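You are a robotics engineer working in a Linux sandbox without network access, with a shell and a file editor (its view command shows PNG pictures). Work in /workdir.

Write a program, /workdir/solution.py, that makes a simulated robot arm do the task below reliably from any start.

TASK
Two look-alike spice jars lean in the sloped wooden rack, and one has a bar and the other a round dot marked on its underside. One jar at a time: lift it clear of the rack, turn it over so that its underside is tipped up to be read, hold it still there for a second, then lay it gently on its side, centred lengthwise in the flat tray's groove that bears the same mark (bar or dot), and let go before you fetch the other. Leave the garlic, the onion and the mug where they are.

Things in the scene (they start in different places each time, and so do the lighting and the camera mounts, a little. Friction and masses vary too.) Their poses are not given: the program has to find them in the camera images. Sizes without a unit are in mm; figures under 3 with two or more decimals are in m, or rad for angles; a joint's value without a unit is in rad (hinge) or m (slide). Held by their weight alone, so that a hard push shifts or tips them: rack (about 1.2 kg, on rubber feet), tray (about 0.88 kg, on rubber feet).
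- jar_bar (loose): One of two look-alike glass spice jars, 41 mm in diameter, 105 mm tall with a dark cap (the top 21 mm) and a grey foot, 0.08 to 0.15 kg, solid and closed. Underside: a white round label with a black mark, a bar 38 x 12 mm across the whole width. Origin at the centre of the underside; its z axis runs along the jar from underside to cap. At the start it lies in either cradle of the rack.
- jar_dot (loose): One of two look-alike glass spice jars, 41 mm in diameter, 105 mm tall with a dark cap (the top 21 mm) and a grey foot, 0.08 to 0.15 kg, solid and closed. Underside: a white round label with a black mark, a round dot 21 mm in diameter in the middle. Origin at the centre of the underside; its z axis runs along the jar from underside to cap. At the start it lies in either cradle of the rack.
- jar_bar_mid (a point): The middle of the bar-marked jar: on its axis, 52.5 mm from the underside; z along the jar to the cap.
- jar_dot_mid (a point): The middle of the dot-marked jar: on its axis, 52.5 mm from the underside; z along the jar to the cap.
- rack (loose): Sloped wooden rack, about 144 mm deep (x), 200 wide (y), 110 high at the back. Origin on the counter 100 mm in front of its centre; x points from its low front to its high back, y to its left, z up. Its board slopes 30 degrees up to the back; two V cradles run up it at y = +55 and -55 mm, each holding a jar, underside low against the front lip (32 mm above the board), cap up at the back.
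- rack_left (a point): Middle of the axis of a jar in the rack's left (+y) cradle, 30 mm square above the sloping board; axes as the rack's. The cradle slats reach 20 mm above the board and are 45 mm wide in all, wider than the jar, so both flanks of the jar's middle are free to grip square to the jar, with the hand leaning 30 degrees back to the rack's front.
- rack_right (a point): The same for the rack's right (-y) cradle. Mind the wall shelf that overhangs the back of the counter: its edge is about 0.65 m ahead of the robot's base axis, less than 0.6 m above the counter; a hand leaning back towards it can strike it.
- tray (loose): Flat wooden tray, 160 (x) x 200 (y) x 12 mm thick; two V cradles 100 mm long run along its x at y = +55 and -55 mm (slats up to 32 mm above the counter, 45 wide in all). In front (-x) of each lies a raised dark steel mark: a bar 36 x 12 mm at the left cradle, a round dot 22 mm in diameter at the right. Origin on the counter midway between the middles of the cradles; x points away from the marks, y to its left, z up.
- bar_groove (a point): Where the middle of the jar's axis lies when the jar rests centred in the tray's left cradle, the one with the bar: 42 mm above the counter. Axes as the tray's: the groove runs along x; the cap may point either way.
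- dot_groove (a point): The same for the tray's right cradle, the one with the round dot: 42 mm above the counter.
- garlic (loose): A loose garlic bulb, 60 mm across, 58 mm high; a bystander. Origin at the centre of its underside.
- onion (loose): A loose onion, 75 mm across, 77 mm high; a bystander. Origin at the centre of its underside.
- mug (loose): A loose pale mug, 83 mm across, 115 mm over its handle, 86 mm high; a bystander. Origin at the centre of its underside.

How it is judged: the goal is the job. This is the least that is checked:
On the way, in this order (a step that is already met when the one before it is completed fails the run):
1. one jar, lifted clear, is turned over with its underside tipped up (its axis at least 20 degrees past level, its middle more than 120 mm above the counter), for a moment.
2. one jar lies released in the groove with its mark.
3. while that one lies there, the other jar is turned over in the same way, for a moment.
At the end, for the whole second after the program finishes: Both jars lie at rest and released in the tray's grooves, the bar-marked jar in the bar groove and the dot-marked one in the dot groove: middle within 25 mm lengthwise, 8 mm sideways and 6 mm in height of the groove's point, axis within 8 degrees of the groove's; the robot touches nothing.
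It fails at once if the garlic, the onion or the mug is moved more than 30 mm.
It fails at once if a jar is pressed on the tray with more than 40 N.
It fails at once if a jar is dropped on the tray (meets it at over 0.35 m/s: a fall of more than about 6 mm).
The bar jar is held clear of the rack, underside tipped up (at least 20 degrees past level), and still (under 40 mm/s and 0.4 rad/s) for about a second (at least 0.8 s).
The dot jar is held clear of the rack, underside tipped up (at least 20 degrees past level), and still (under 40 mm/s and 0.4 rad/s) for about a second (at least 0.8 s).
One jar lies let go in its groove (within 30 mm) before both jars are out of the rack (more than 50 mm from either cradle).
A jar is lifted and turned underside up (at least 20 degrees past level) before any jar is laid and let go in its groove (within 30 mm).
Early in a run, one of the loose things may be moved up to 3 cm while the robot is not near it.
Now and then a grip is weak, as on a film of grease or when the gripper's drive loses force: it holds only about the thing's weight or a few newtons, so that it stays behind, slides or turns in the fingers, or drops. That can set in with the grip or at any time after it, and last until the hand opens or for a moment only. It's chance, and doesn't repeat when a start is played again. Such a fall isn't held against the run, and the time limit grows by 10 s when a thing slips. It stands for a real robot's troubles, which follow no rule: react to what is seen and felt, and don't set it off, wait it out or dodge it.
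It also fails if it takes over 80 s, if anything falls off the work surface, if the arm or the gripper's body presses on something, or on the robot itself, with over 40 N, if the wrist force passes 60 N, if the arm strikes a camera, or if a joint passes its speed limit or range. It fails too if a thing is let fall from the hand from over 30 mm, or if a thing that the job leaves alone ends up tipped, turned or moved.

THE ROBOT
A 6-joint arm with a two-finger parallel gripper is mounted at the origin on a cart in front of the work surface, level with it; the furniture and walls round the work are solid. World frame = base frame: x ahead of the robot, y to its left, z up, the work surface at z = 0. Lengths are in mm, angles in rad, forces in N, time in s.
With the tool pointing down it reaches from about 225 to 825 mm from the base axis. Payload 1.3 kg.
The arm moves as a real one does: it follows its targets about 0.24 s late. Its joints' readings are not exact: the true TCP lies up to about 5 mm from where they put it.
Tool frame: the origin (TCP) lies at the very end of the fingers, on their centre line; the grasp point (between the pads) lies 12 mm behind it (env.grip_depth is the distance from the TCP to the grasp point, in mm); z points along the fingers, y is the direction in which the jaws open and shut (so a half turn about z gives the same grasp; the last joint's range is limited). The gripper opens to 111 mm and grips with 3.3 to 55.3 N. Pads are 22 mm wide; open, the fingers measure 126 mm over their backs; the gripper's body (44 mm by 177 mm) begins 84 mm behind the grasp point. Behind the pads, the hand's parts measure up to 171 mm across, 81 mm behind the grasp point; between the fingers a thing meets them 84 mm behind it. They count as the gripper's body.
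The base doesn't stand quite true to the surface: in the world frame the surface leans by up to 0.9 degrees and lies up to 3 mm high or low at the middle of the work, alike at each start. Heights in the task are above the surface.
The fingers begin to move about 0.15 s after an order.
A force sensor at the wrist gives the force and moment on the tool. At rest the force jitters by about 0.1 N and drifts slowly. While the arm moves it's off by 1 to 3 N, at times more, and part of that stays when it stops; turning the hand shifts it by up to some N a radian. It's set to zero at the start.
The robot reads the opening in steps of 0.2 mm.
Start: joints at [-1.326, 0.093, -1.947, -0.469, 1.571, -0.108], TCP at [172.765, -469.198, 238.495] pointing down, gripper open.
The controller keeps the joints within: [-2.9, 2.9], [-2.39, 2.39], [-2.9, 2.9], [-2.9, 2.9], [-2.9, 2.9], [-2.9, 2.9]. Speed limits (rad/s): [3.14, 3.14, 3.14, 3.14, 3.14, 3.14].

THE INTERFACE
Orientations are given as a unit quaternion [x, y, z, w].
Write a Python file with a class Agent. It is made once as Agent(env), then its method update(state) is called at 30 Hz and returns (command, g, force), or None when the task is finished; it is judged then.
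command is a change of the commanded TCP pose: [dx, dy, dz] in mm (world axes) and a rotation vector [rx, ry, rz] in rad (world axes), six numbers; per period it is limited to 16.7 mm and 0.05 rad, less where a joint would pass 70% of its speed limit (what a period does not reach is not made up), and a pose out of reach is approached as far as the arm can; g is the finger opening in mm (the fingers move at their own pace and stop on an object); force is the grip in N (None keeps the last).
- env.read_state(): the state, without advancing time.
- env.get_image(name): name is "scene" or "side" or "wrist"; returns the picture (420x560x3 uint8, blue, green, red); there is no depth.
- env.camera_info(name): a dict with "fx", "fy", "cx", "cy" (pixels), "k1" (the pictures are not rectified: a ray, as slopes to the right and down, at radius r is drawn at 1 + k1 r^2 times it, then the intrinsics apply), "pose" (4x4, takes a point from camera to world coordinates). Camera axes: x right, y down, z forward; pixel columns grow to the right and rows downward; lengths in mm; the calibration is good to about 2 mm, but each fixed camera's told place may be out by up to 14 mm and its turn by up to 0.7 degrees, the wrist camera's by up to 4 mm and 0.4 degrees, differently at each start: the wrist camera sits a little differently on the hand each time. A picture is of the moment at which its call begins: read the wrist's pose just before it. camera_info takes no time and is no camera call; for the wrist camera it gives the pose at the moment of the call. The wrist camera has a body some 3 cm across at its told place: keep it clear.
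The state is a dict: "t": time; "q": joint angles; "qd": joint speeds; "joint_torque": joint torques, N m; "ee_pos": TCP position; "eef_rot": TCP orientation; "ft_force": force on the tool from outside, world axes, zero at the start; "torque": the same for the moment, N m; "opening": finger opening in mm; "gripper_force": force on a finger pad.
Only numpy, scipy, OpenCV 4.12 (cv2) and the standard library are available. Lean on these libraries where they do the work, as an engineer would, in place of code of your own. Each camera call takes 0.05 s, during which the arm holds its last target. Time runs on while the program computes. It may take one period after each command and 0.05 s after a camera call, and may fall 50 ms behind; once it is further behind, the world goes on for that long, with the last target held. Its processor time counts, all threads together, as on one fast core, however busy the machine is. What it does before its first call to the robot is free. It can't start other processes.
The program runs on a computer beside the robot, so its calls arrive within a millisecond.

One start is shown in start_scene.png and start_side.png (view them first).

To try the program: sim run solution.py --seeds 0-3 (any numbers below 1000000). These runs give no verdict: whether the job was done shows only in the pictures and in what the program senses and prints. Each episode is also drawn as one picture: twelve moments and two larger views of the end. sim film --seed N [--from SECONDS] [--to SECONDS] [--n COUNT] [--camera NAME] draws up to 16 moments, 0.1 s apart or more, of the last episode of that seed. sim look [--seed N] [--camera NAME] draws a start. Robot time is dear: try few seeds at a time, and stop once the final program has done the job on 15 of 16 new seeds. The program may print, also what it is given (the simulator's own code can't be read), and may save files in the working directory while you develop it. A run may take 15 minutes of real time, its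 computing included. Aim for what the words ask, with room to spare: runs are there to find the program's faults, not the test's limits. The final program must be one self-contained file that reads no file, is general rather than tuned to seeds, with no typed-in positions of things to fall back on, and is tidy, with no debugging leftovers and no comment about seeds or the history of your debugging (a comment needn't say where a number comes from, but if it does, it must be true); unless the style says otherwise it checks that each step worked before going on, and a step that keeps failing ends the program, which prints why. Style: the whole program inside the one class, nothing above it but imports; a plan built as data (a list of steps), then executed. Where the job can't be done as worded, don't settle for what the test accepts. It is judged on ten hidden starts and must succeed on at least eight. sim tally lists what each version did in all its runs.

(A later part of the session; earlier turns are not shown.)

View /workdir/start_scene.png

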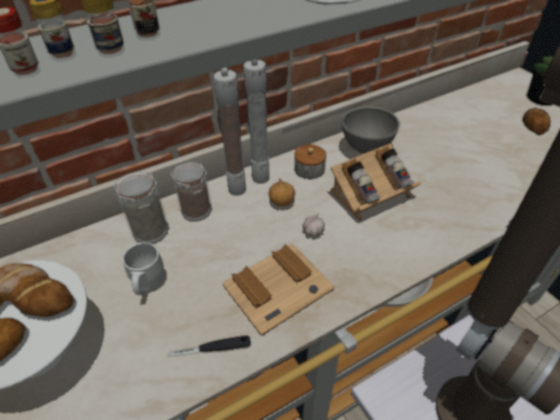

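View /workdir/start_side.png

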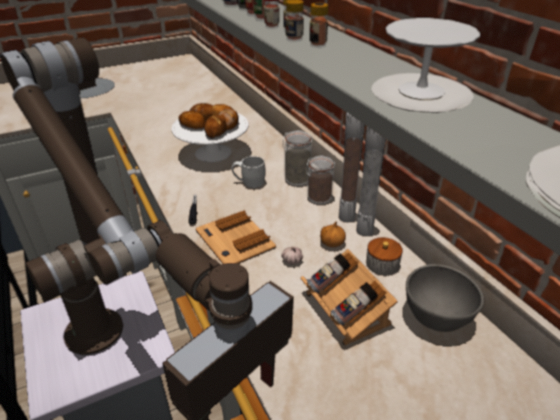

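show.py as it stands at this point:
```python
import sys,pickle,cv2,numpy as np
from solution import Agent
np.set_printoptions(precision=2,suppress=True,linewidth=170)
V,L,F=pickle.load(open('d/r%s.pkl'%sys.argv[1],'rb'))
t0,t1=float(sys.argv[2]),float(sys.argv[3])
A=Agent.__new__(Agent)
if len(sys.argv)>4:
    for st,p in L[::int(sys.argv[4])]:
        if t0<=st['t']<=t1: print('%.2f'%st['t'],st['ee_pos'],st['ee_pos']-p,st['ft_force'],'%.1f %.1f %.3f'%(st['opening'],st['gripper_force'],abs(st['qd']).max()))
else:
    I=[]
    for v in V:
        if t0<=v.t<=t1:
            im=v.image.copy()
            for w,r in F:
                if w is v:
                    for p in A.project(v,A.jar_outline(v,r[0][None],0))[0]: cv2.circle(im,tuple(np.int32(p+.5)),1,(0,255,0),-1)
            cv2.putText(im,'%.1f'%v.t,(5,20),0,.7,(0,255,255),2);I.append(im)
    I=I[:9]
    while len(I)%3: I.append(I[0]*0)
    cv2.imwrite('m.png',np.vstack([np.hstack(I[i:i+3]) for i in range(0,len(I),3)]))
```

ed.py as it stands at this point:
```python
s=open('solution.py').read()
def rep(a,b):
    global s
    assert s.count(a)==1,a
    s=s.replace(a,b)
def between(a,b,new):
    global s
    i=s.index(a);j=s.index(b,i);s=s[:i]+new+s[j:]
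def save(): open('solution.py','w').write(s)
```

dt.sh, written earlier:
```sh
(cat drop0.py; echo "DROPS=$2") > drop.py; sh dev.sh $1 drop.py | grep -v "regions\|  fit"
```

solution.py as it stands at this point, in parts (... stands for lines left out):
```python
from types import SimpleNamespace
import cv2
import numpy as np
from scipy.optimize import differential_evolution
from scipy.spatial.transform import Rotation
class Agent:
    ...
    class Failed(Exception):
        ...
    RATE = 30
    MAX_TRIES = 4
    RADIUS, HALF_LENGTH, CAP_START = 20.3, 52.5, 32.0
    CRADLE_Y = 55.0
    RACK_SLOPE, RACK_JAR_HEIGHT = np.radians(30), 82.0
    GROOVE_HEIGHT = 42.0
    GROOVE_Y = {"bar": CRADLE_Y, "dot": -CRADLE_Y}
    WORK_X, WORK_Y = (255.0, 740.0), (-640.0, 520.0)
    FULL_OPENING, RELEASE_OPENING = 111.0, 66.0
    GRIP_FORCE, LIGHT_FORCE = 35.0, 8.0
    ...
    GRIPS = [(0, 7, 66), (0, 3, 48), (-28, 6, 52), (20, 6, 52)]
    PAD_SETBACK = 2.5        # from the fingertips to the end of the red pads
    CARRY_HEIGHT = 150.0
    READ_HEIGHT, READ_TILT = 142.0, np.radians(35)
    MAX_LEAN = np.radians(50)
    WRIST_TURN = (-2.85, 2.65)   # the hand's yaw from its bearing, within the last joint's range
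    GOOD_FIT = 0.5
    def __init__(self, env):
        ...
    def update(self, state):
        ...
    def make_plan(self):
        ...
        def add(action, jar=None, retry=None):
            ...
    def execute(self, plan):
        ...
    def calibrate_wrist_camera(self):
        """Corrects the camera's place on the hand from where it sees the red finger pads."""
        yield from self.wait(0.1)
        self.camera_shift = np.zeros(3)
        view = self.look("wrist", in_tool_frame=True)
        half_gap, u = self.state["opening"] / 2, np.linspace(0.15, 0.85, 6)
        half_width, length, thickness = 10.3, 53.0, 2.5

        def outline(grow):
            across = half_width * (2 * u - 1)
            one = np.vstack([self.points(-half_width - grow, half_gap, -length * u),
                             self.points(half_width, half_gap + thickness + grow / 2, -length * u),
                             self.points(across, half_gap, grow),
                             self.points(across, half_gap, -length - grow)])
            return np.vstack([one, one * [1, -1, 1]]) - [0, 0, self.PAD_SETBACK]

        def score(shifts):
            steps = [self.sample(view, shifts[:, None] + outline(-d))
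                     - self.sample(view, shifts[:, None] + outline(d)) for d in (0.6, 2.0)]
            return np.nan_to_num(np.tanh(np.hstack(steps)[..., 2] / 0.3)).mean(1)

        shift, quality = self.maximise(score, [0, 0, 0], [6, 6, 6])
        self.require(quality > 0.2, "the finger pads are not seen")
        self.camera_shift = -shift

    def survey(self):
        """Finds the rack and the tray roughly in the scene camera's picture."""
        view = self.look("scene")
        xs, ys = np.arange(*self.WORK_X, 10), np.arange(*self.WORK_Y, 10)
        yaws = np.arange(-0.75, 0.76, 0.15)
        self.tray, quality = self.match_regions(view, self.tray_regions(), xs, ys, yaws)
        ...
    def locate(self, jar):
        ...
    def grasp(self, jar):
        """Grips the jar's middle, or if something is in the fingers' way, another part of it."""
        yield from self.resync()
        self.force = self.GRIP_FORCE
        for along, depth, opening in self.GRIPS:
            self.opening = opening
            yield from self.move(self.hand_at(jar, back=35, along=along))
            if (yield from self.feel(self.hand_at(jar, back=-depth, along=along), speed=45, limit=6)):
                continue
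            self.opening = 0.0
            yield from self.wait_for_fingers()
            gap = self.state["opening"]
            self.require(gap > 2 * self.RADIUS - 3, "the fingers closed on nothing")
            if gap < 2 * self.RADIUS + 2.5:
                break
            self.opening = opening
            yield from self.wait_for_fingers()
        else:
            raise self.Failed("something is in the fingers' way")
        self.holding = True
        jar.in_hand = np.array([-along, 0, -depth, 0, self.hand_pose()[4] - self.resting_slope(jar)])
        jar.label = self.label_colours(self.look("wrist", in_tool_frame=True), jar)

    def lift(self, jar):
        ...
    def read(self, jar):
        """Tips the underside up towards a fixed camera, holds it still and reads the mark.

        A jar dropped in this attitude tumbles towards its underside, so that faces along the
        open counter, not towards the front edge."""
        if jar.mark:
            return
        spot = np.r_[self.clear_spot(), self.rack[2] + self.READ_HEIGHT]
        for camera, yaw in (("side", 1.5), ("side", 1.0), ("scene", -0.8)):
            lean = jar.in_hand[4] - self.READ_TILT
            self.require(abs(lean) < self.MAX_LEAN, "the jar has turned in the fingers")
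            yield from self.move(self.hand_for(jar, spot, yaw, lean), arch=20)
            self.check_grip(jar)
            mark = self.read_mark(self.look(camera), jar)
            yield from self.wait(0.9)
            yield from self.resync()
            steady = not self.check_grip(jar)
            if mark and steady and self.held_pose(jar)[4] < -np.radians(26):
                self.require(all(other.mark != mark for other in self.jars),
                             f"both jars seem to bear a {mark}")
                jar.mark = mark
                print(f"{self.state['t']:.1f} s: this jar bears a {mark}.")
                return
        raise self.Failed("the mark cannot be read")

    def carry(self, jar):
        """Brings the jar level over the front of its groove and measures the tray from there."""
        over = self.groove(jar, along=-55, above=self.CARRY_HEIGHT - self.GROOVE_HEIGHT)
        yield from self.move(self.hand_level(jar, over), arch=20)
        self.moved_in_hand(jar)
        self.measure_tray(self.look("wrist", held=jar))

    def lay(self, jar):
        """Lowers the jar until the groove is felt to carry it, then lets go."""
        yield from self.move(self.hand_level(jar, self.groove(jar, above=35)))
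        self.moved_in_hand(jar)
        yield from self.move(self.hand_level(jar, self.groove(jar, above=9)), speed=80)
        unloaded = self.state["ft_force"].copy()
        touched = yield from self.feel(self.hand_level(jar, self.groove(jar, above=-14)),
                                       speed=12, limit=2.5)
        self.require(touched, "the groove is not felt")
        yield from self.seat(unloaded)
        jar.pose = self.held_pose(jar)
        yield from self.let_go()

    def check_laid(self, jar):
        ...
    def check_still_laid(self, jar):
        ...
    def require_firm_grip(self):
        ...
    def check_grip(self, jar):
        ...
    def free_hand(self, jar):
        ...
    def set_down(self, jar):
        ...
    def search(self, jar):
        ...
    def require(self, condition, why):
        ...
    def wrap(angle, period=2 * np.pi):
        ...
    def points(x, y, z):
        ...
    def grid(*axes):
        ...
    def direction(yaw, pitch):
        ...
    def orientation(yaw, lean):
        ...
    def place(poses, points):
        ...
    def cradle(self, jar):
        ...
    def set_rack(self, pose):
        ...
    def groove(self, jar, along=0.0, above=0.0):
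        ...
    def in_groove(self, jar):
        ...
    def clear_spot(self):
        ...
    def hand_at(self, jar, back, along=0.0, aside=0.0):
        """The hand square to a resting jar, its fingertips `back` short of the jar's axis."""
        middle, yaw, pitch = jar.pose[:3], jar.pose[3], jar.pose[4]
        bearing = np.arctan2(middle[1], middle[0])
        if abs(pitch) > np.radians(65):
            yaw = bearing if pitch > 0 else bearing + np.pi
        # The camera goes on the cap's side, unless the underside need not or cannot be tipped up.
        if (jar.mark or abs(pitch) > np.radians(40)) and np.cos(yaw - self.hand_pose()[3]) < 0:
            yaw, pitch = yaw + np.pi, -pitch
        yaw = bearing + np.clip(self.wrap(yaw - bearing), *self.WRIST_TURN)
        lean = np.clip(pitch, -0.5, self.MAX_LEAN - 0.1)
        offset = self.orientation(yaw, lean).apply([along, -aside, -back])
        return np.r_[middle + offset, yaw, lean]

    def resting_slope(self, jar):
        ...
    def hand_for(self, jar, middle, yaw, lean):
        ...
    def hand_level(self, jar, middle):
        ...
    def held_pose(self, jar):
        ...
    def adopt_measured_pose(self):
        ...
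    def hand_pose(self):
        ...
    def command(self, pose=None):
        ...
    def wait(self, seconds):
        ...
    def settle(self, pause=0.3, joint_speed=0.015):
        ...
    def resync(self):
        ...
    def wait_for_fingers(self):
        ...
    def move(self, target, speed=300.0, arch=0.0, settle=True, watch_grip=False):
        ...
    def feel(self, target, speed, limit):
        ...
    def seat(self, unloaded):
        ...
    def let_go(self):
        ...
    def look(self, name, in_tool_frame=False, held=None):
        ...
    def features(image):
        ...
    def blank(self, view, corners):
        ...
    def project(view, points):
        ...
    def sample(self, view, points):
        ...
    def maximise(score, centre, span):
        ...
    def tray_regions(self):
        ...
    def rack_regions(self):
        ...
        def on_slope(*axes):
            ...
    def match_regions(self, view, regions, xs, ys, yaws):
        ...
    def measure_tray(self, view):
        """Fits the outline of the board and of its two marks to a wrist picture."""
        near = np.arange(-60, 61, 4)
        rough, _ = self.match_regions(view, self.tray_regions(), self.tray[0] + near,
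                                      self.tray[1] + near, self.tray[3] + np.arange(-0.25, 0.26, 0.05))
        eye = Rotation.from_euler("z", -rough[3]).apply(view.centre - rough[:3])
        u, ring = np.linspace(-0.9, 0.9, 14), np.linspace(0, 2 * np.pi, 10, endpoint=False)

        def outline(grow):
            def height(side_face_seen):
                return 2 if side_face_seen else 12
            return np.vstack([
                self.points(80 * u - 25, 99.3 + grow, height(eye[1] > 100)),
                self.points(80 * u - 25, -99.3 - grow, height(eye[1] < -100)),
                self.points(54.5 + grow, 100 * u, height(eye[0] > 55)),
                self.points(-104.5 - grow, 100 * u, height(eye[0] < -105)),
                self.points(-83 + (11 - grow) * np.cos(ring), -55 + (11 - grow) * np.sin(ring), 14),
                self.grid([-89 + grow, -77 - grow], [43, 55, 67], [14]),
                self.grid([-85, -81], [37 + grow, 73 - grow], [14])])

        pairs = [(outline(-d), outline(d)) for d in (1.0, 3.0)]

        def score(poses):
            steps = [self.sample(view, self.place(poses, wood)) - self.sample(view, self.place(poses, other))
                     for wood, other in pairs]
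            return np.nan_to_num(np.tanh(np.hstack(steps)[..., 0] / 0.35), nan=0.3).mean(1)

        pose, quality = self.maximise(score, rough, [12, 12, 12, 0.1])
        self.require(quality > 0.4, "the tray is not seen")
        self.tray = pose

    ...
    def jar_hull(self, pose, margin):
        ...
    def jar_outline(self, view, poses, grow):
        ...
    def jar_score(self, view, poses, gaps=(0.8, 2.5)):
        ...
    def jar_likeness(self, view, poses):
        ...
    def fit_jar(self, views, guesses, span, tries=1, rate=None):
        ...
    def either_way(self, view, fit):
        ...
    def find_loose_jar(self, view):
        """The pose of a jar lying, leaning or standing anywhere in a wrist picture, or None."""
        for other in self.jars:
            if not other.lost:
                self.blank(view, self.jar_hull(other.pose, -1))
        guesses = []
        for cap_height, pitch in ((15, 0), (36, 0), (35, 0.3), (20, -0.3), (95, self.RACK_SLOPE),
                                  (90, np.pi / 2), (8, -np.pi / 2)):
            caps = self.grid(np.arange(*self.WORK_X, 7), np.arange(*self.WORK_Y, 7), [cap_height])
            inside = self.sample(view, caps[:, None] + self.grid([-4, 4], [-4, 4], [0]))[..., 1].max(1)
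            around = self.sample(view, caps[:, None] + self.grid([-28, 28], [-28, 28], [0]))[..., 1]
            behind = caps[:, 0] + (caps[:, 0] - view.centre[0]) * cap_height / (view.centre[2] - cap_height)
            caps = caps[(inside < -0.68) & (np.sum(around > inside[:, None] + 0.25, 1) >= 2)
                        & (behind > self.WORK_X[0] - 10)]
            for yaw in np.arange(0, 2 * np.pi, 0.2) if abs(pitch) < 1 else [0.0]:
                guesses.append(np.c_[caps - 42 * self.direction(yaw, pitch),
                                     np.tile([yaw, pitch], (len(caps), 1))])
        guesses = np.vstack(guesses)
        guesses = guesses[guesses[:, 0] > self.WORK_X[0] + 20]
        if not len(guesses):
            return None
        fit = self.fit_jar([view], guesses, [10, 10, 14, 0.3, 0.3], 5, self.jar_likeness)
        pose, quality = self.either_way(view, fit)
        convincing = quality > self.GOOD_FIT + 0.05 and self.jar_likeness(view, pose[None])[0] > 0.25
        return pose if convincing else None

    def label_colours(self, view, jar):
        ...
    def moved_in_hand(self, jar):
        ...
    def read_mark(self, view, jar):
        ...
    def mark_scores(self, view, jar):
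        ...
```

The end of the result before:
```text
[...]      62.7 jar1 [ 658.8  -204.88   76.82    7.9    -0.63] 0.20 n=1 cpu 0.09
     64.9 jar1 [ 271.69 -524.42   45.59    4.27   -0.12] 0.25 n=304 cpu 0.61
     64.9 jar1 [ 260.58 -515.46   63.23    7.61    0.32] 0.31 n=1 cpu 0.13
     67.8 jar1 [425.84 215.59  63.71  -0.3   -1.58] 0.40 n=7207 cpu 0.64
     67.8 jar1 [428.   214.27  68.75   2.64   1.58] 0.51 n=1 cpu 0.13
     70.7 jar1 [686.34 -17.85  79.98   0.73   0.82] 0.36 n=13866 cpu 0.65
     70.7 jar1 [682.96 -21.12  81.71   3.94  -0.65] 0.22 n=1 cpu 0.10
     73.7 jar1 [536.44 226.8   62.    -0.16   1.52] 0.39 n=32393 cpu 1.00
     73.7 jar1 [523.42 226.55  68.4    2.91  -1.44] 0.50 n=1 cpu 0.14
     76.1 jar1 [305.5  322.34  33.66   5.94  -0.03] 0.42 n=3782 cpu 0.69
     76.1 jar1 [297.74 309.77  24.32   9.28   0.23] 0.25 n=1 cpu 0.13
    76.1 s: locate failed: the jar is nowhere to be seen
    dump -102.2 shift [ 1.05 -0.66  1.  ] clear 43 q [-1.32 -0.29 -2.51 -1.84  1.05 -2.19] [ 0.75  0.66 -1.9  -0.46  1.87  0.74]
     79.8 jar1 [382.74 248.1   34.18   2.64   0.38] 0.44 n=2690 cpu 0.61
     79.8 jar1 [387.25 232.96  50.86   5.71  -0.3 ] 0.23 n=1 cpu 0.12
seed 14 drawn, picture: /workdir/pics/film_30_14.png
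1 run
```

```bash
cd /workdir; cp d/r-102.2.pkl keep/; sim film --seed 14 --from 14.3 --to 17.3 --n 16 --camera side; python3 show.py -102.2 17 36
```

View /workdir/pics/part_4_14.png

View /workdir/m.png

```text
picture: /workdir/pics/part_4_14.png
```

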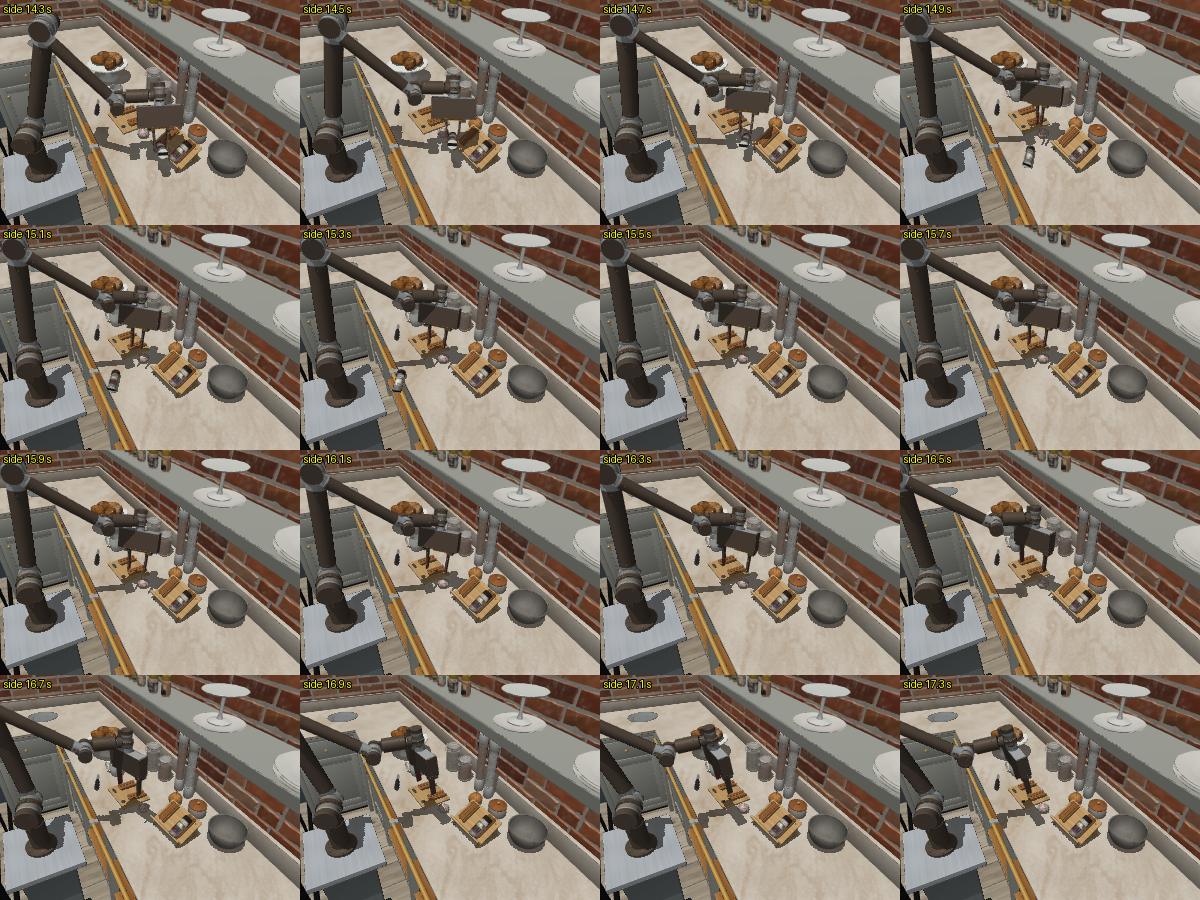

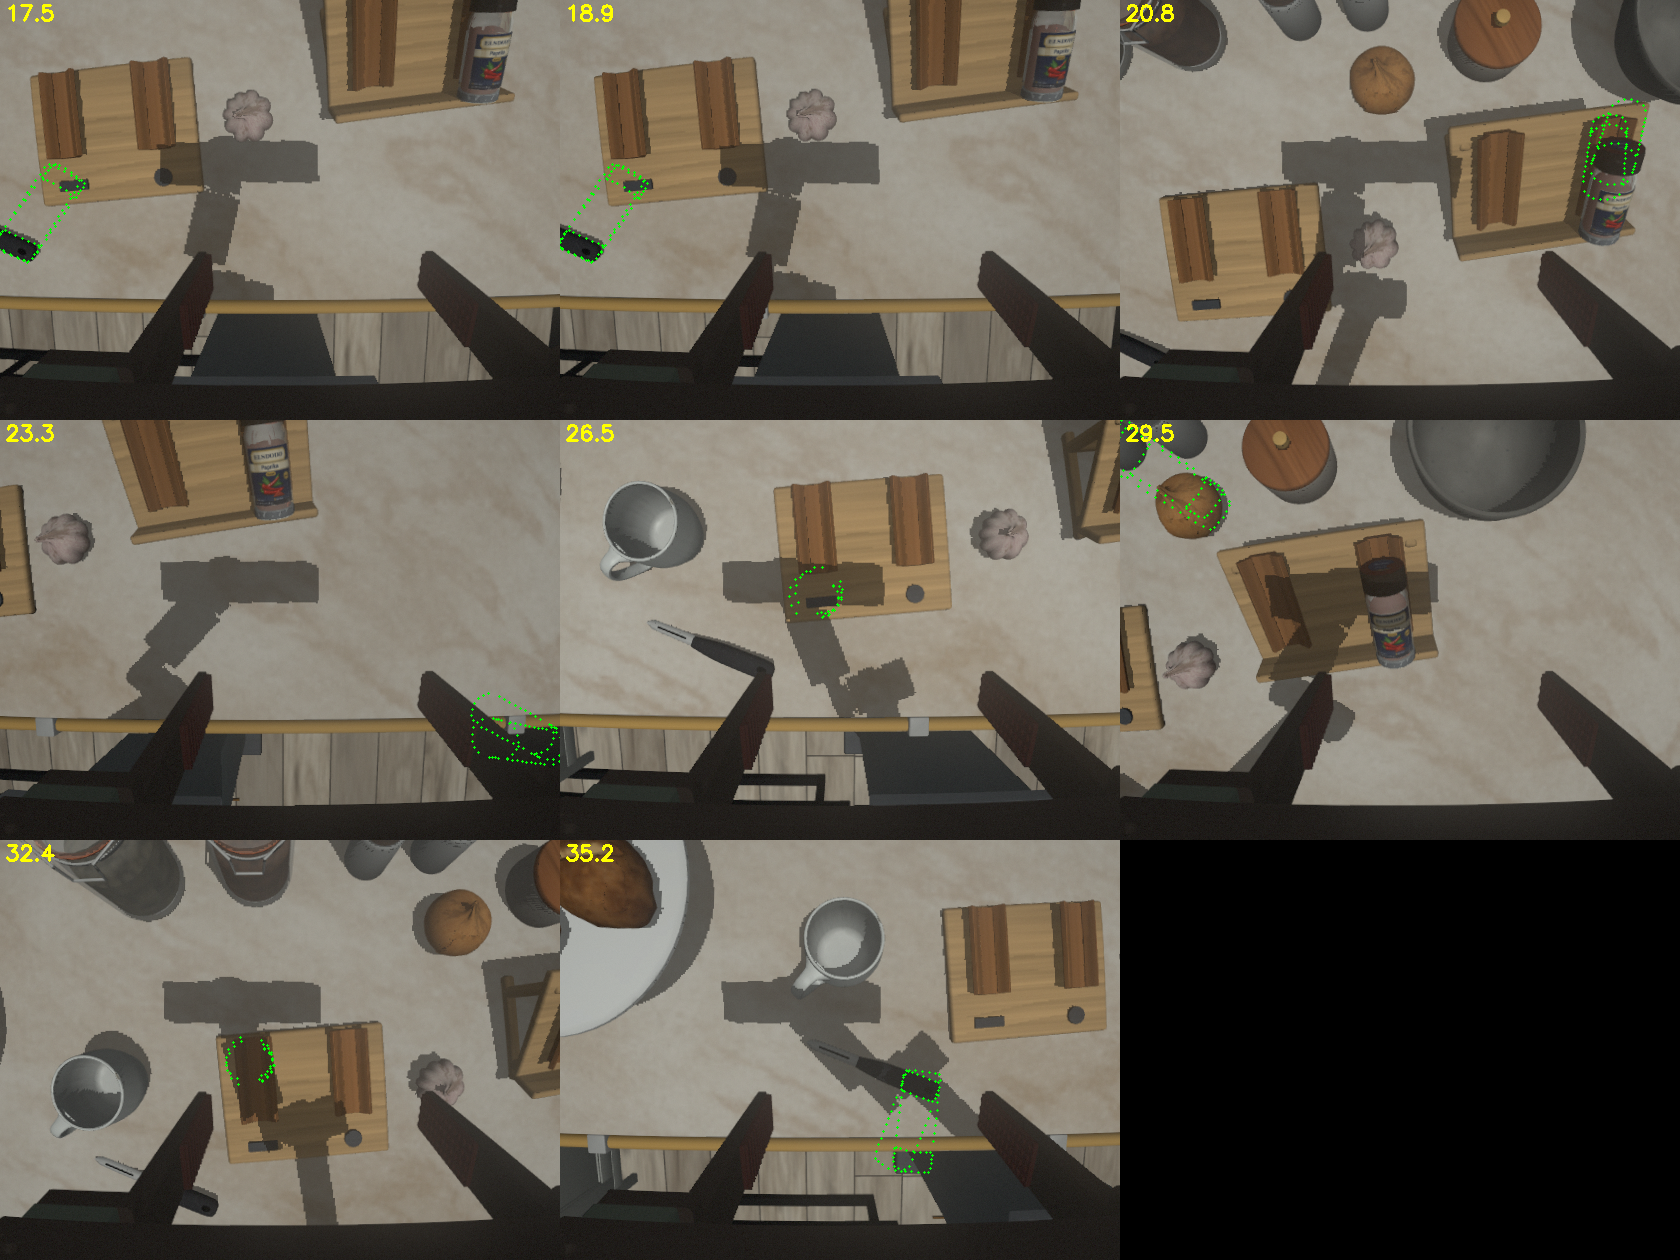

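```bash
cd /workdir; python3 - <<'E'
from ed import *
rep('''            yield from self.move(self.hand_for(jar, spot, yaw, lean), arch=20)
''','''            yield from self.move(self.hand_for(jar, spot, yaw, jar.in_hand[4]), arch=15, settle=False)
            yield from self.move(self.hand_for(jar, spot, yaw, lean))
''')
between('''        """Brings the jar level''','''        self.moved_in_hand(jar)
        self.measure_tray''','''        """Brings the jar over the front of its groove and measures the tray from there.

        The jar travels level and crosswise, so that if dropped it rolls along the counter."""
        over = self.groove(jar, along=-55, above=self.CARRY_HEIGHT - self.GROOVE_HEIGHT)
        target, hand = self.hand_level(jar, over), self.hand_pose()
        if abs(target[4] - hand[4]) > 0.3:
            hand[3:] += (target[3:] - hand[3:]) * [0.2, 1]
            yield from self.move(hand, settle=False)
        if abs(target[3] - hand[3]) > 0.3:
            hand[:2] += (target[:2] - hand[:2]) * 0.1
            yield from self.move(np.r_[hand[:2], target[2:]], settle=False)
        yield from self.move(target, arch=10)
''')
rep('''(20, -0.3), (95, self.RACK_SLOPE),
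                                  (90, np.pi / 2), (8, -np.pi / 2)):''','''(20, -0.3), (95, self.RACK_SLOPE)):''')
rep(" if abs(pitch) < 1 else [0.0]:",":")
rep("a jar lying, leaning or standing anywhere","a jar lying or leaning anywhere")
between('''        if abs(pitch) > np.radians(65)''','''            yaw, pitch = yaw + np.pi''','''        # The camera goes on the cap's side, unless the underside has already been read.
        if jar.mark and np.cos(yaw - self.hand_pose()[3]) < 0:
''')
save()
E
sh dt.sh 14 "[('carry',1.,8,40.9),('read',None),('lay',.2,8,40.9)]"; sh dt.sh 15 "[('carry',2.6)]"; sh dt.sh 16 "[('read',1.)]"
```

```text
seed 14: stopped at 80.00 s: out of time (80.0 s, 13.32 s of it while the program computed)
  peaks (forces smoothed over 0.04 s; joint_speed as a share of its limit): {'wrist_N': 2.79, 'joint_speed': 0.49}
  printed:
    DROPS [('carry', 1.0, 8, 40.9), ('read', None), ('lay', 0.2, 8, 40.9)]
     3.8 jar1 [ 539.69 -122.7    75.61    0.15    0.52] 0.78 n=7623 cpu 0.14
     5.1 jar2 [ 539.06 -122.33   76.58    0.15    0.52] 0.77 n=1 cpu 0.16
      marks {'bar': 0.98, 'dot': 0.56}
    13.7 s: this jar bears a bar.
    15.2 s: carry failed: the jar slipped out of the fingers
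     17.8 jar1 [ 445.8  -401.16   12.21    1.2     0.01] 0.66 n=1633 cpu 0.51
     17.8 jar1 [ 445.31 -402.52   12.39    4.34   -0.17] 0.33 n=1 cpu 0.12
     20.4 jar1 [ 445.18 -402.28   12.01    1.2     0.01] 0.74 n=7623 cpu 0.14
     20.4 jar1 [ 444.09 -402.52   14.81    4.36   -0.09] 0.37 n=1 cpu 0.08
     21.7 jar2 [ 445.01 -402.38   12.14    1.2     0.  ] 0.75 n=1 cpu 0.16
    31.3 s: lay failed: the jar slipped out of the fingers
     34.6 jar1 [391.05 279.95  35.99   2.7    0.37] 0.41 n=9927 cpu 0.57
     34.6 jar1 [390.43 279.25  29.31   5.89  -0.22] 0.18 n=1 cpu 0.08
     36.5 jar1 [480.62 222.52  61.96   0.11   0.51] 0.35 n=31840 cpu 0.70
     36.5 jar1 [478.35 221.26  64.99   3.24  -0.61] 0.33 n=1 cpu 0.09
     38.6 jar1 [316.51 341.49  35.54   5.87  -0.22] 0.41 n=6831 cpu 0.45
     38.6 jar1 [309.18 325.84  19.24   9.2    0.22] 0.26 n=1 cpu 0.08
     41.0 jar1 [746.49 187.94  78.02   3.7    0.61] 0.37 n=13792 cpu 0.54
     41.0 jar1 [739.25 196.51  93.4    6.64  -0.72] 0.34 n=1 cpu 0.08
     43.0 jar1 [304.98 321.68  31.45   5.93  -0.02] 0.41 n=3765 cpu 0.46
     43.0 jar1 [303.4  312.2   37.85   9.26   0.22] 0.24 n=1 cpu 0.09
     46.0 jar1 [ 613.07 -263.46   36.58    2.38    0.52] 0.33 n=16960 cpu 0.73
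     46.0 jar1 [ 626.17 -261.19   48.22    5.39   -0.72] 0.21 n=1 cpu 0.10
     48.2 jar1 [384.05 250.05  36.43   2.7    0.37] 0.45 n=3027 cpu 0.56
     48.2 jar1 [385.27 247.11  42.95   5.95  -0.49] 0.24 n=1 cpu 0.09
     50.7 jar1 [695.68 -14.27  36.49   6.21   0.5 ] 0.30 n=14336 cpu 0.56
     50.7 jar1 [695.04 -25.38  54.44   9.47  -0.31] 0.17 n=1 cpu 0.09
    50.7 s: locate failed: the jar is nowhere to be seen
     54.6 jar1 [386.05 280.27  24.42   2.7    0.39] 0.40 n=10209 cpu 0.51
     54.6 jar1 [390.56 279.63  30.88   5.89  -0.26] 0.18 n=1 cpu 0.08
     56.4 jar1 [480.57 222.57  61.61   0.11   0.5 ] 0.34 n=31936 cpu 0.64
     56.4 jar1 [483.27 221.36  74.78   3.25  -0.58] 0.33 n=1 cpu 0.08
     58.5 jar1 [316.58 341.34  35.88   5.86  -0.22] 0.41 n=6895 cpu 0.53
     58.5 jar1 [308.69 325.35  17.89   9.2    0.15] 0.26 n=1 cpu 0.09
     60.8 jar1 [741.7  195.93  86.88   3.73   0.62] 0.38 n=14368 cpu 0.54
     60.8 jar1 [736.36 206.23  99.59   6.94  -0.55] 0.34 n=1 cpu 0.09
     62.8 jar1 [304.97 321.81  31.3    5.93  -0.03] 0.41 n=3773 cpu 0.45
     62.8 jar1 [306.72 311.1   34.78   9.27   0.18] 0.26 n=1 cpu 0.08
     65.7 jar1 [ 613.66 -263.82   36.41    2.37    0.54] 0.34 n=16896 cpu 0.53
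     65.7 jar1 [ 625.9  -259.61   50.25    5.4    -0.72] 0.21 n=1 cpu 0.08
     67.8 jar1 [381.08 257.98  25.49   2.7    0.38] 0.46 n=3047 cpu 0.63
     67.8 jar1 [384.99 248.65  40.69   5.96  -0.5 ] 0.23 n=1 cpu 0.12
     70.4 jar1 [695.4   -4.08  36.52  -0.19   0.36] 0.29 n=14400 cpu 0.50
     70.4 jar1 [701.42 -17.75  41.     3.1   -0.47] 0.16 n=1 cpu 0.08
    70.4 s: locate failed: the jar is nowhere to be seen
     74.2 jar1 [390.66 280.31  35.72   2.7    0.39] 0.40 n=10123 cpu 0.59
     74.2 jar1 [399.02 278.9   53.24   5.89  -0.46] 0.19 n=1 cpu 0.09
     76.0 jar1 [464.92 218.72  60.03   0.09   0.62] 0.31 n=31872 cpu 0.74
     76.0 jar1 [478.11 221.35  64.54   3.23  -0.62] 0.32 n=1 cpu 0.12
    dump -102.2 shift [ 1.05 -0.66  1.  ] clear 46 q [-1.32 -0.29 -2.51 -1.85  1.05 -2.27] [ 0.75  0.71 -1.69 -0.46  1.9   0.74]
     78.3 jar1 [316.43 341.57  35.08   5.86  -0.21] 0.41 n=7023 cpu 0.48
     78.3 jar1 [308.71 325.61  17.12   9.21   0.17] 0.26 n=1 cpu 0.10
seed 14 drawn, picture: /workdir/pics/film_31_14.png
1 run
seed 15: ran (62.45 s, 1.52 s of it while the program computed)
  peaks (forces smoothed over 0.04 s; joint_speed as a share of its limit): {'wrist_N': 22.46, 'joint_speed': 0.54}
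  printed:
    DROPS [('carry', 2.6)]
     4.7 jar1 [540.71 132.98  74.45  -0.18   0.52] 0.83 n=7623 cpu 0.22
     5.9 jar2 [540.35 133.32  75.18  -0.18   0.52] 0.83 n=1 cpu 0.26
      marks {'bar': 0.97, 'dot': 0.61}
    15.1 s: this jar bears a bar.
    18.2 s: carry failed: the jar slipped out of the fingers
     20.5 jar1 [ 369.35 -306.17    8.27   -0.12   -0.05] 0.70 n=1610 cpu 0.61
     20.5 jar1 [ 370.74 -305.13   10.7     3.06   -0.05] 0.37 n=1 cpu 0.11
     22.2 jar1 [ 369.81 -305.73   11.12   -0.12   -0.02] 0.76 n=7623 cpu 0.15
     22.2 jar1 [ 369.89 -306.58    7.8     3.02    0.06] 0.44 n=1 cpu 0.09
     23.5 jar2 [ 370.06 -305.51   11.87   -0.11   -0.01] 0.77 n=1 cpu 0.20
     33.6 seat [ 0.43  0.09 -0.13] F [ 0.75 -0.35  6.61] peak 6.9 off [ 0.62 -0.87  3.33] gap 40.602
     36.2 jar1 [ 487.43 -139.23   34.83   -0.05   -0.01] 0.85 n=441 cpu 0.12
     38.7 jar1 [561.2  240.84  74.63  -0.18   0.52] 0.84 n=7623 cpu 0.16
     39.8 jar2 [560.69 241.38  75.83  -0.18   0.52] 0.84 n=1 cpu 0.17
      marks {'bar': 0.69, 'dot': 0.98}
    49.5 s: this jar bears a dot.
     57.1 seat [ 0.41  0.06 -0.15] F [ 0.33 -0.2   5.19] peak 6.8 off [ 0.66 -0.58 -0.64] gap 40.602
     59.8 jar1 [ 482.56 -249.22   32.28   -0.06    0.  ] 0.85 n=441 cpu 0.09
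     61.0 jar1 [ 487.71 -139.07   35.18   -0.05    0.  ] 0.85 n=441 cpu 0.14
    Both jars lie in their grooves.
    dump -126.7 shift [-1.4   4.47  4.25] clear 65 q [-1.32 -0.09 -2.46 -1.89  1.06 -2.3 ] [ 0.58  0.71 -1.81 -0.46  1.78  0.69]
seed 15 drawn, picture: /workdir/pics/film_32_15.png
1 run
seed 16: ran (1.9 s)
  peaks (forces smoothed over 0.04 s; joint_speed as a share of its limit): {'wrist_N': 1.88, 'joint_speed': 0.02}
  printed:
    DROPS [('read', 1.0)]
    0.1 s: calibrate_wrist_camera failed: the finger pads are not seen
    0.2 s: calibrate_wrist_camera failed: the finger pads are not seen
    0.4 s: calibrate_wrist_camera failed: the finger pads are not seen
    0.6 s: calibrate_wrist_camera failed: the finger pads are not seen
    Giving up: calibrate_wrist_camera keeps failing (the finger pads are not seen).
    dump -106.5 shift [0. 0. 0.] clear 0 q [-1.32  0.1  -1.96 -0.46  1.57 -0.11] [-1.32  0.11 -1.95 -0.46  1.57 -0.11]
seed 16 drawn, picture: /workdir/pics/film_33_16.png
1 run
```

```bash
cd /workdir; sim film --seed 14 --from 30.9 --to 33.9 --n 16 --camera scene; cat > t6.py <<'E'
import pickle,cv2,numpy as np,glob
from solution import Agent
np.set_printoptions(precision=2,suppress=True,linewidth=170)
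I=[]
for k in ['-106.5','-126.7']:
    V,L,F=pickle.load(open('d/r%s.pkl'%k,'rb'));v=V[0];f=Agent.features(v.image)
    I.append(np.hstack([v.image,cv2.applyColorMap(np.clip(f[...,2]*400+60,0,255).astype('u1'),20),cv2.applyColorMap(np.clip(f[...,1]*120+240,0,255).astype('u1'),20)]))
cv2.imwrite('m.png',np.vstack(I))
for st,p in L:
    if np.linalg.norm(st['ft_force'])>9: print(round(st['t'],2),st['ee_pos'],st['ee_pos']-p,st['ft_force'],st['opening'])
E
python3 t6.py
```

View /workdir/m.png

View /workdir/pics/part_5_14.png

```text
picture: /workdir/pics/part_5_14.png
26.2 [ 370.34 -305.92    6.43] [ 0.35 -0.42  1.56] [-4.35  2.31  7.9 ] 66.054
26.23 [ 370.35 -305.92    6.41] [ 0.35 -0.42  1.54] [-4.59  2.52  8.23] 66.054
26.27 [ 370.36 -305.92    6.41] [ 0.36 -0.43  1.54] [-4.69  2.73  8.59] 66.054
26.3 [ 370.44 -305.67    6.35] [ 0.44 -0.17  1.48] [-4.77  2.95  9.49] 65.44800000000001
26.33 [ 370.67 -304.35    6.1 ] [0.67 1.14 1.23] [-7.1   5.83 12.99] 62.62
26.37 [ 371.1  -302.5     5.87] [1.1 3.  1. ] [-10.14   8.54  17.91] 58.58
26.4 [ 371.78 -300.57    5.75] [1.78 4.93 0.88] [-11.3   11.04  20.25] 53.934000000000005
26.43 [ 372.67 -300.85    5.84] [2.67 4.65 0.97] [-4.76  6.44 15.26] 48.884
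```

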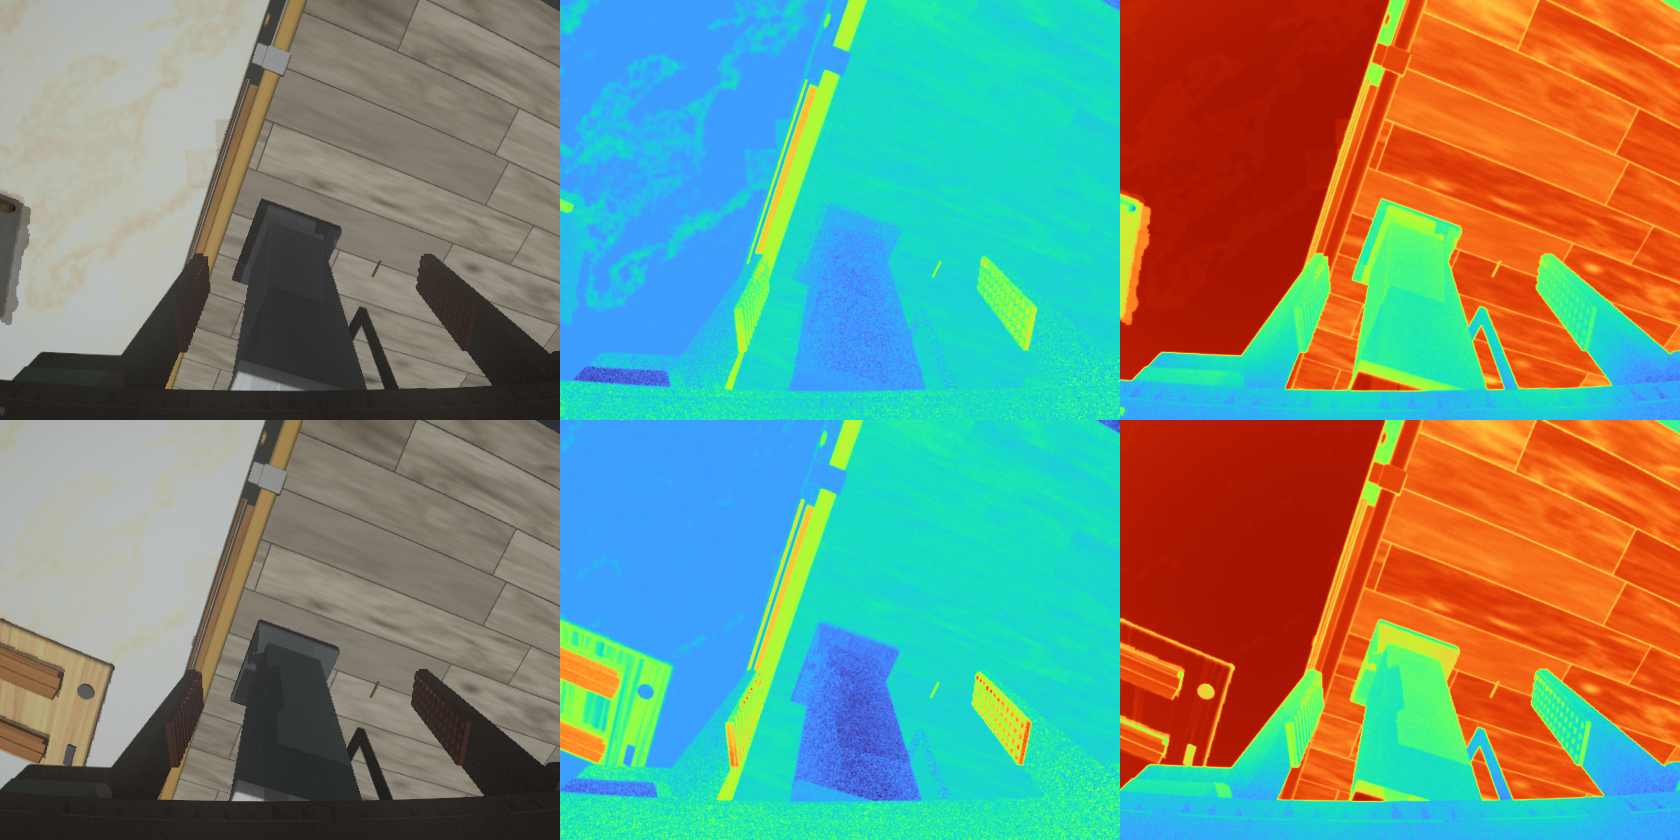

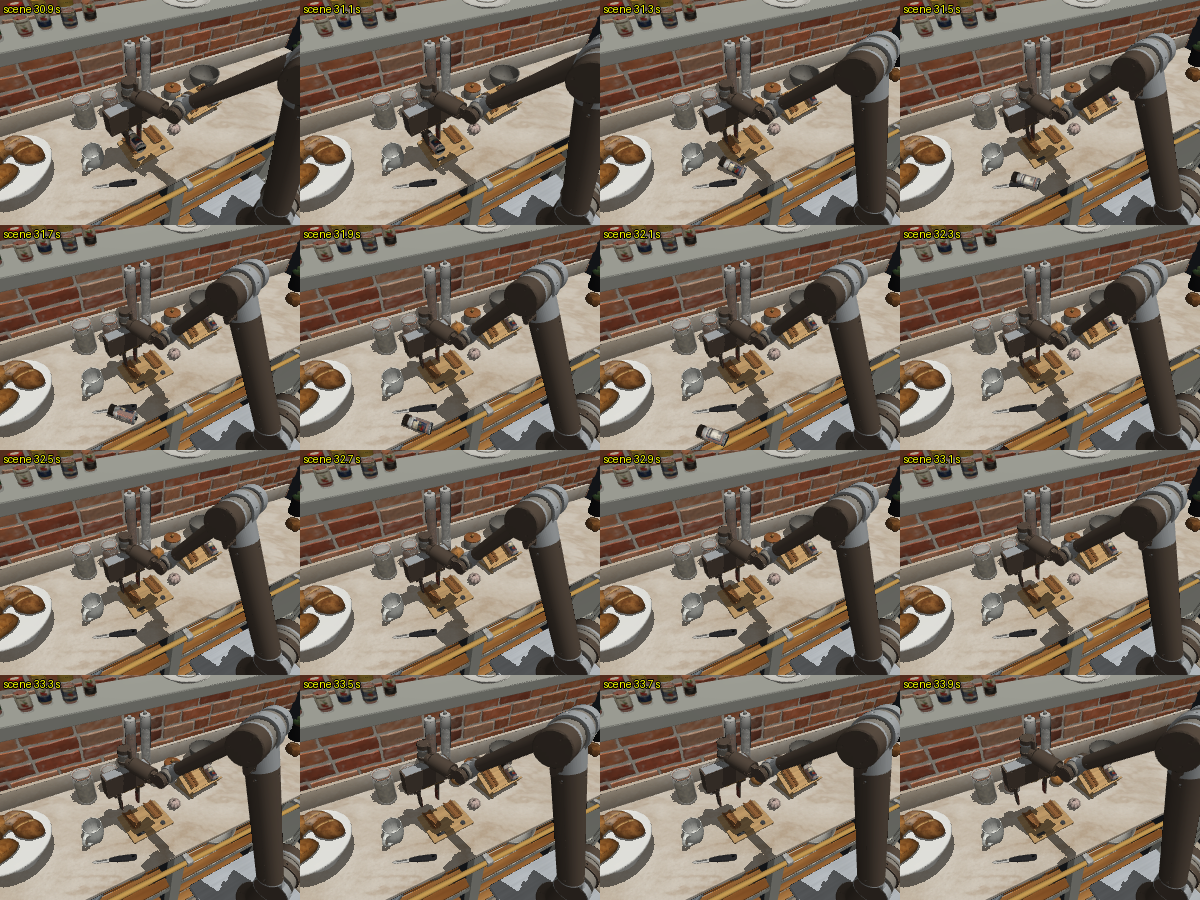

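```bash
cd /workdir; cat > t7.py <<'E'
import pickle,cv2,numpy as np,glob,sys
from solution import Agent
np.set_printoptions(precision=2,suppress=True,linewidth=170)
for f in sorted(glob.glob('d/r*.pkl')):
    V,L,F=pickle.load(open(f,'rb'));v=V[0];v.features=Agent.features(v.image)
    class B(Agent):
        def __init__(s): s.state={'opening':111.1}
        def look(s,*a,**k): return v
        def wait(s,t): return iter(())
        def maximise(s,*a): s.r=super().maximise(*a);return s.r
    b=B()
    try: list(b.calibrate_wrist_camera())
    except Agent.Failed: pass
    print(f.ljust(15),b.r[0],'%.2f'%b.r[1])
E
python3 t7.py > a.txt
python3 - <<'E'
from ed import *
between('''        def outline(grow):
            across''','''        self.camera_shift = -shift''','''        def outline(grow):
            """Both pads' far edges and tips, which are silhouettes, then their other two edges."""
            across = half_width * (2 * u - 1)
            one = np.vstack([self.points(-half_width - grow, half_gap, -length * u),
                             self.points(across, half_gap, grow),
                             self.points(half_width, half_gap + thickness + grow / 2, -length * u),
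                             self.points(across, half_gap, -length - grow)])
            return np.hstack([one, one * [1, -1, 1]]).reshape(-1, 3) - [0, 0, self.PAD_SETBACK]

        def score(shifts):
            steps = np.nan_to_num([self.sample(view, shifts[:, None] + outline(-d))
                                   - self.sample(view, shifts[:, None] + outline(d)) for d in (0.6, 2.0)])
            redder, darker = np.tanh(steps[..., 2] / 0.2), np.tanh(-steps[:, :, :24, 1] / 0.8)
            return 0.65 * redder.mean((0, 2)) + 0.35 * darker.mean((0, 2))

        shift, quality = self.maximise(score, [0, 0, 0], [7, 7, 7])
        self.require(quality > 0.2, "the finger pads are not seen")
''')
rep("self.groove(jar, along=-55, above=self.CARRY_HEIGHT - self.GROOVE_HEIGHT)","self.groove(jar, above=65)")
rep("over the front of its groove","over its groove")
rep("yield from self.move(np.r_[hand[:2], target[2:]], settle=False)","yield from self.move(np.r_[hand[:3], target[3:]], settle=False)")
rep("self.move(target, arch=10)","self.move(target, arch=15)")
rep('''        yield from self.move(self.hand_level(jar, self.groove(jar, above=35)))
        self.moved_in_hand(jar)
        yield from self.move(self.hand_level(jar, self.groove(jar, above=9)), speed=80)
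''','''        yield from self.move(self.hand_level(jar, self.groove(jar, above=35)), settle=False)
        yield from self.move(self.hand_level(jar, self.groove(jar, above=10)), speed=80)
        if self.moved_in_hand(jar):
            yield from self.move(self.hand_level(jar, self.groove(jar, above=10)), speed=80)
''')
rep("speed=45, limit=6","speed=45, limit=5")
save()
E
python3 t7.py > b.txt; paste a.txt b.txt
```

```text
d/r-100.6.pkl   [ 0.94 -0.09 -1.84] 0.48	d/r-100.6.pkl   [ 1.   -0.06 -1.71] 0.64
d/r-102.2.pkl   [-1.05  0.66 -1.  ] 0.26	d/r-102.2.pkl   [-0.88  0.76 -0.45] 0.43
d/r-104.8.pkl   [ 0.73  1.92 -1.88] 0.32	d/r-104.8.pkl   [ 0.85  1.98 -1.71] 0.50
d/r-105.5.pkl   [-1.28  1.02 -1.11] 0.49	d/r-105.5.pkl   [-1.13  1.06 -0.94] 0.61
d/r-106.5.pkl   [-1.6  -1.33 -3.59] 0.18	d/r-106.5.pkl   [-1.37 -0.69 -2.26] 0.36
d/r-112.7.pkl   [-2.1   0.45 -0.02] 0.52	d/r-112.7.pkl   [-2.15  0.5   0.25] 0.66
d/r-113.8.pkl   [ 0.95  1.58 -1.19] 0.26	d/r-113.8.pkl   [ 0.86  1.6  -1.  ] 0.42
d/r-115.8.pkl   [-0.2  -1.6  -1.58] 0.52	d/r-115.8.pkl   [-0.17 -1.43 -0.98] 0.65
d/r-118.7.pkl   [-1.57 -2.77  1.48] 0.51	d/r-118.7.pkl   [-1.46 -2.69  1.87] 0.63
d/r-119.7.pkl   [-2.33  1.06  0.84] 0.54	d/r-119.7.pkl   [-2.45  1.13  1.06] 0.61
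d/r-121.5.pkl   [ 0.97 -1.12 -1.24] 0.48	d/r-121.5.pkl   [ 0.9  -1.12 -1.11] 0.64
d/r-126.7.pkl   [ 1.4  -4.47 -4.25] 0.27	d/r-126.7.pkl   [ 1.27 -3.76 -2.5 ] 0.41
d/r-85.8.pkl    [-0.69 -2.83 -1.  ] 0.36	d/r-85.8.pkl    [-0.75 -2.82 -0.76] 0.51
d/r-85.9.pkl    [ 0.58  1.01 -3.3 ] 0.53	d/r-85.9.pkl    [ 0.74  1.1  -3.03] 0.63
d/r-90.7.pkl    [ 2.01 -0.55 -2.54] 0.53	d/r-90.7.pkl    [ 2.03 -0.51 -2.38] 0.67
d/r-94.7.pkl    [3.52 0.67 1.23] 0.52	d/r-94.7.pkl    [3.59 0.85 1.74] 0.65
d/r-95.0.pkl    [1.63 0.14 3.23] 0.32	d/r-95.0.pkl    [1.56 0.07 3.24] 0.48
```

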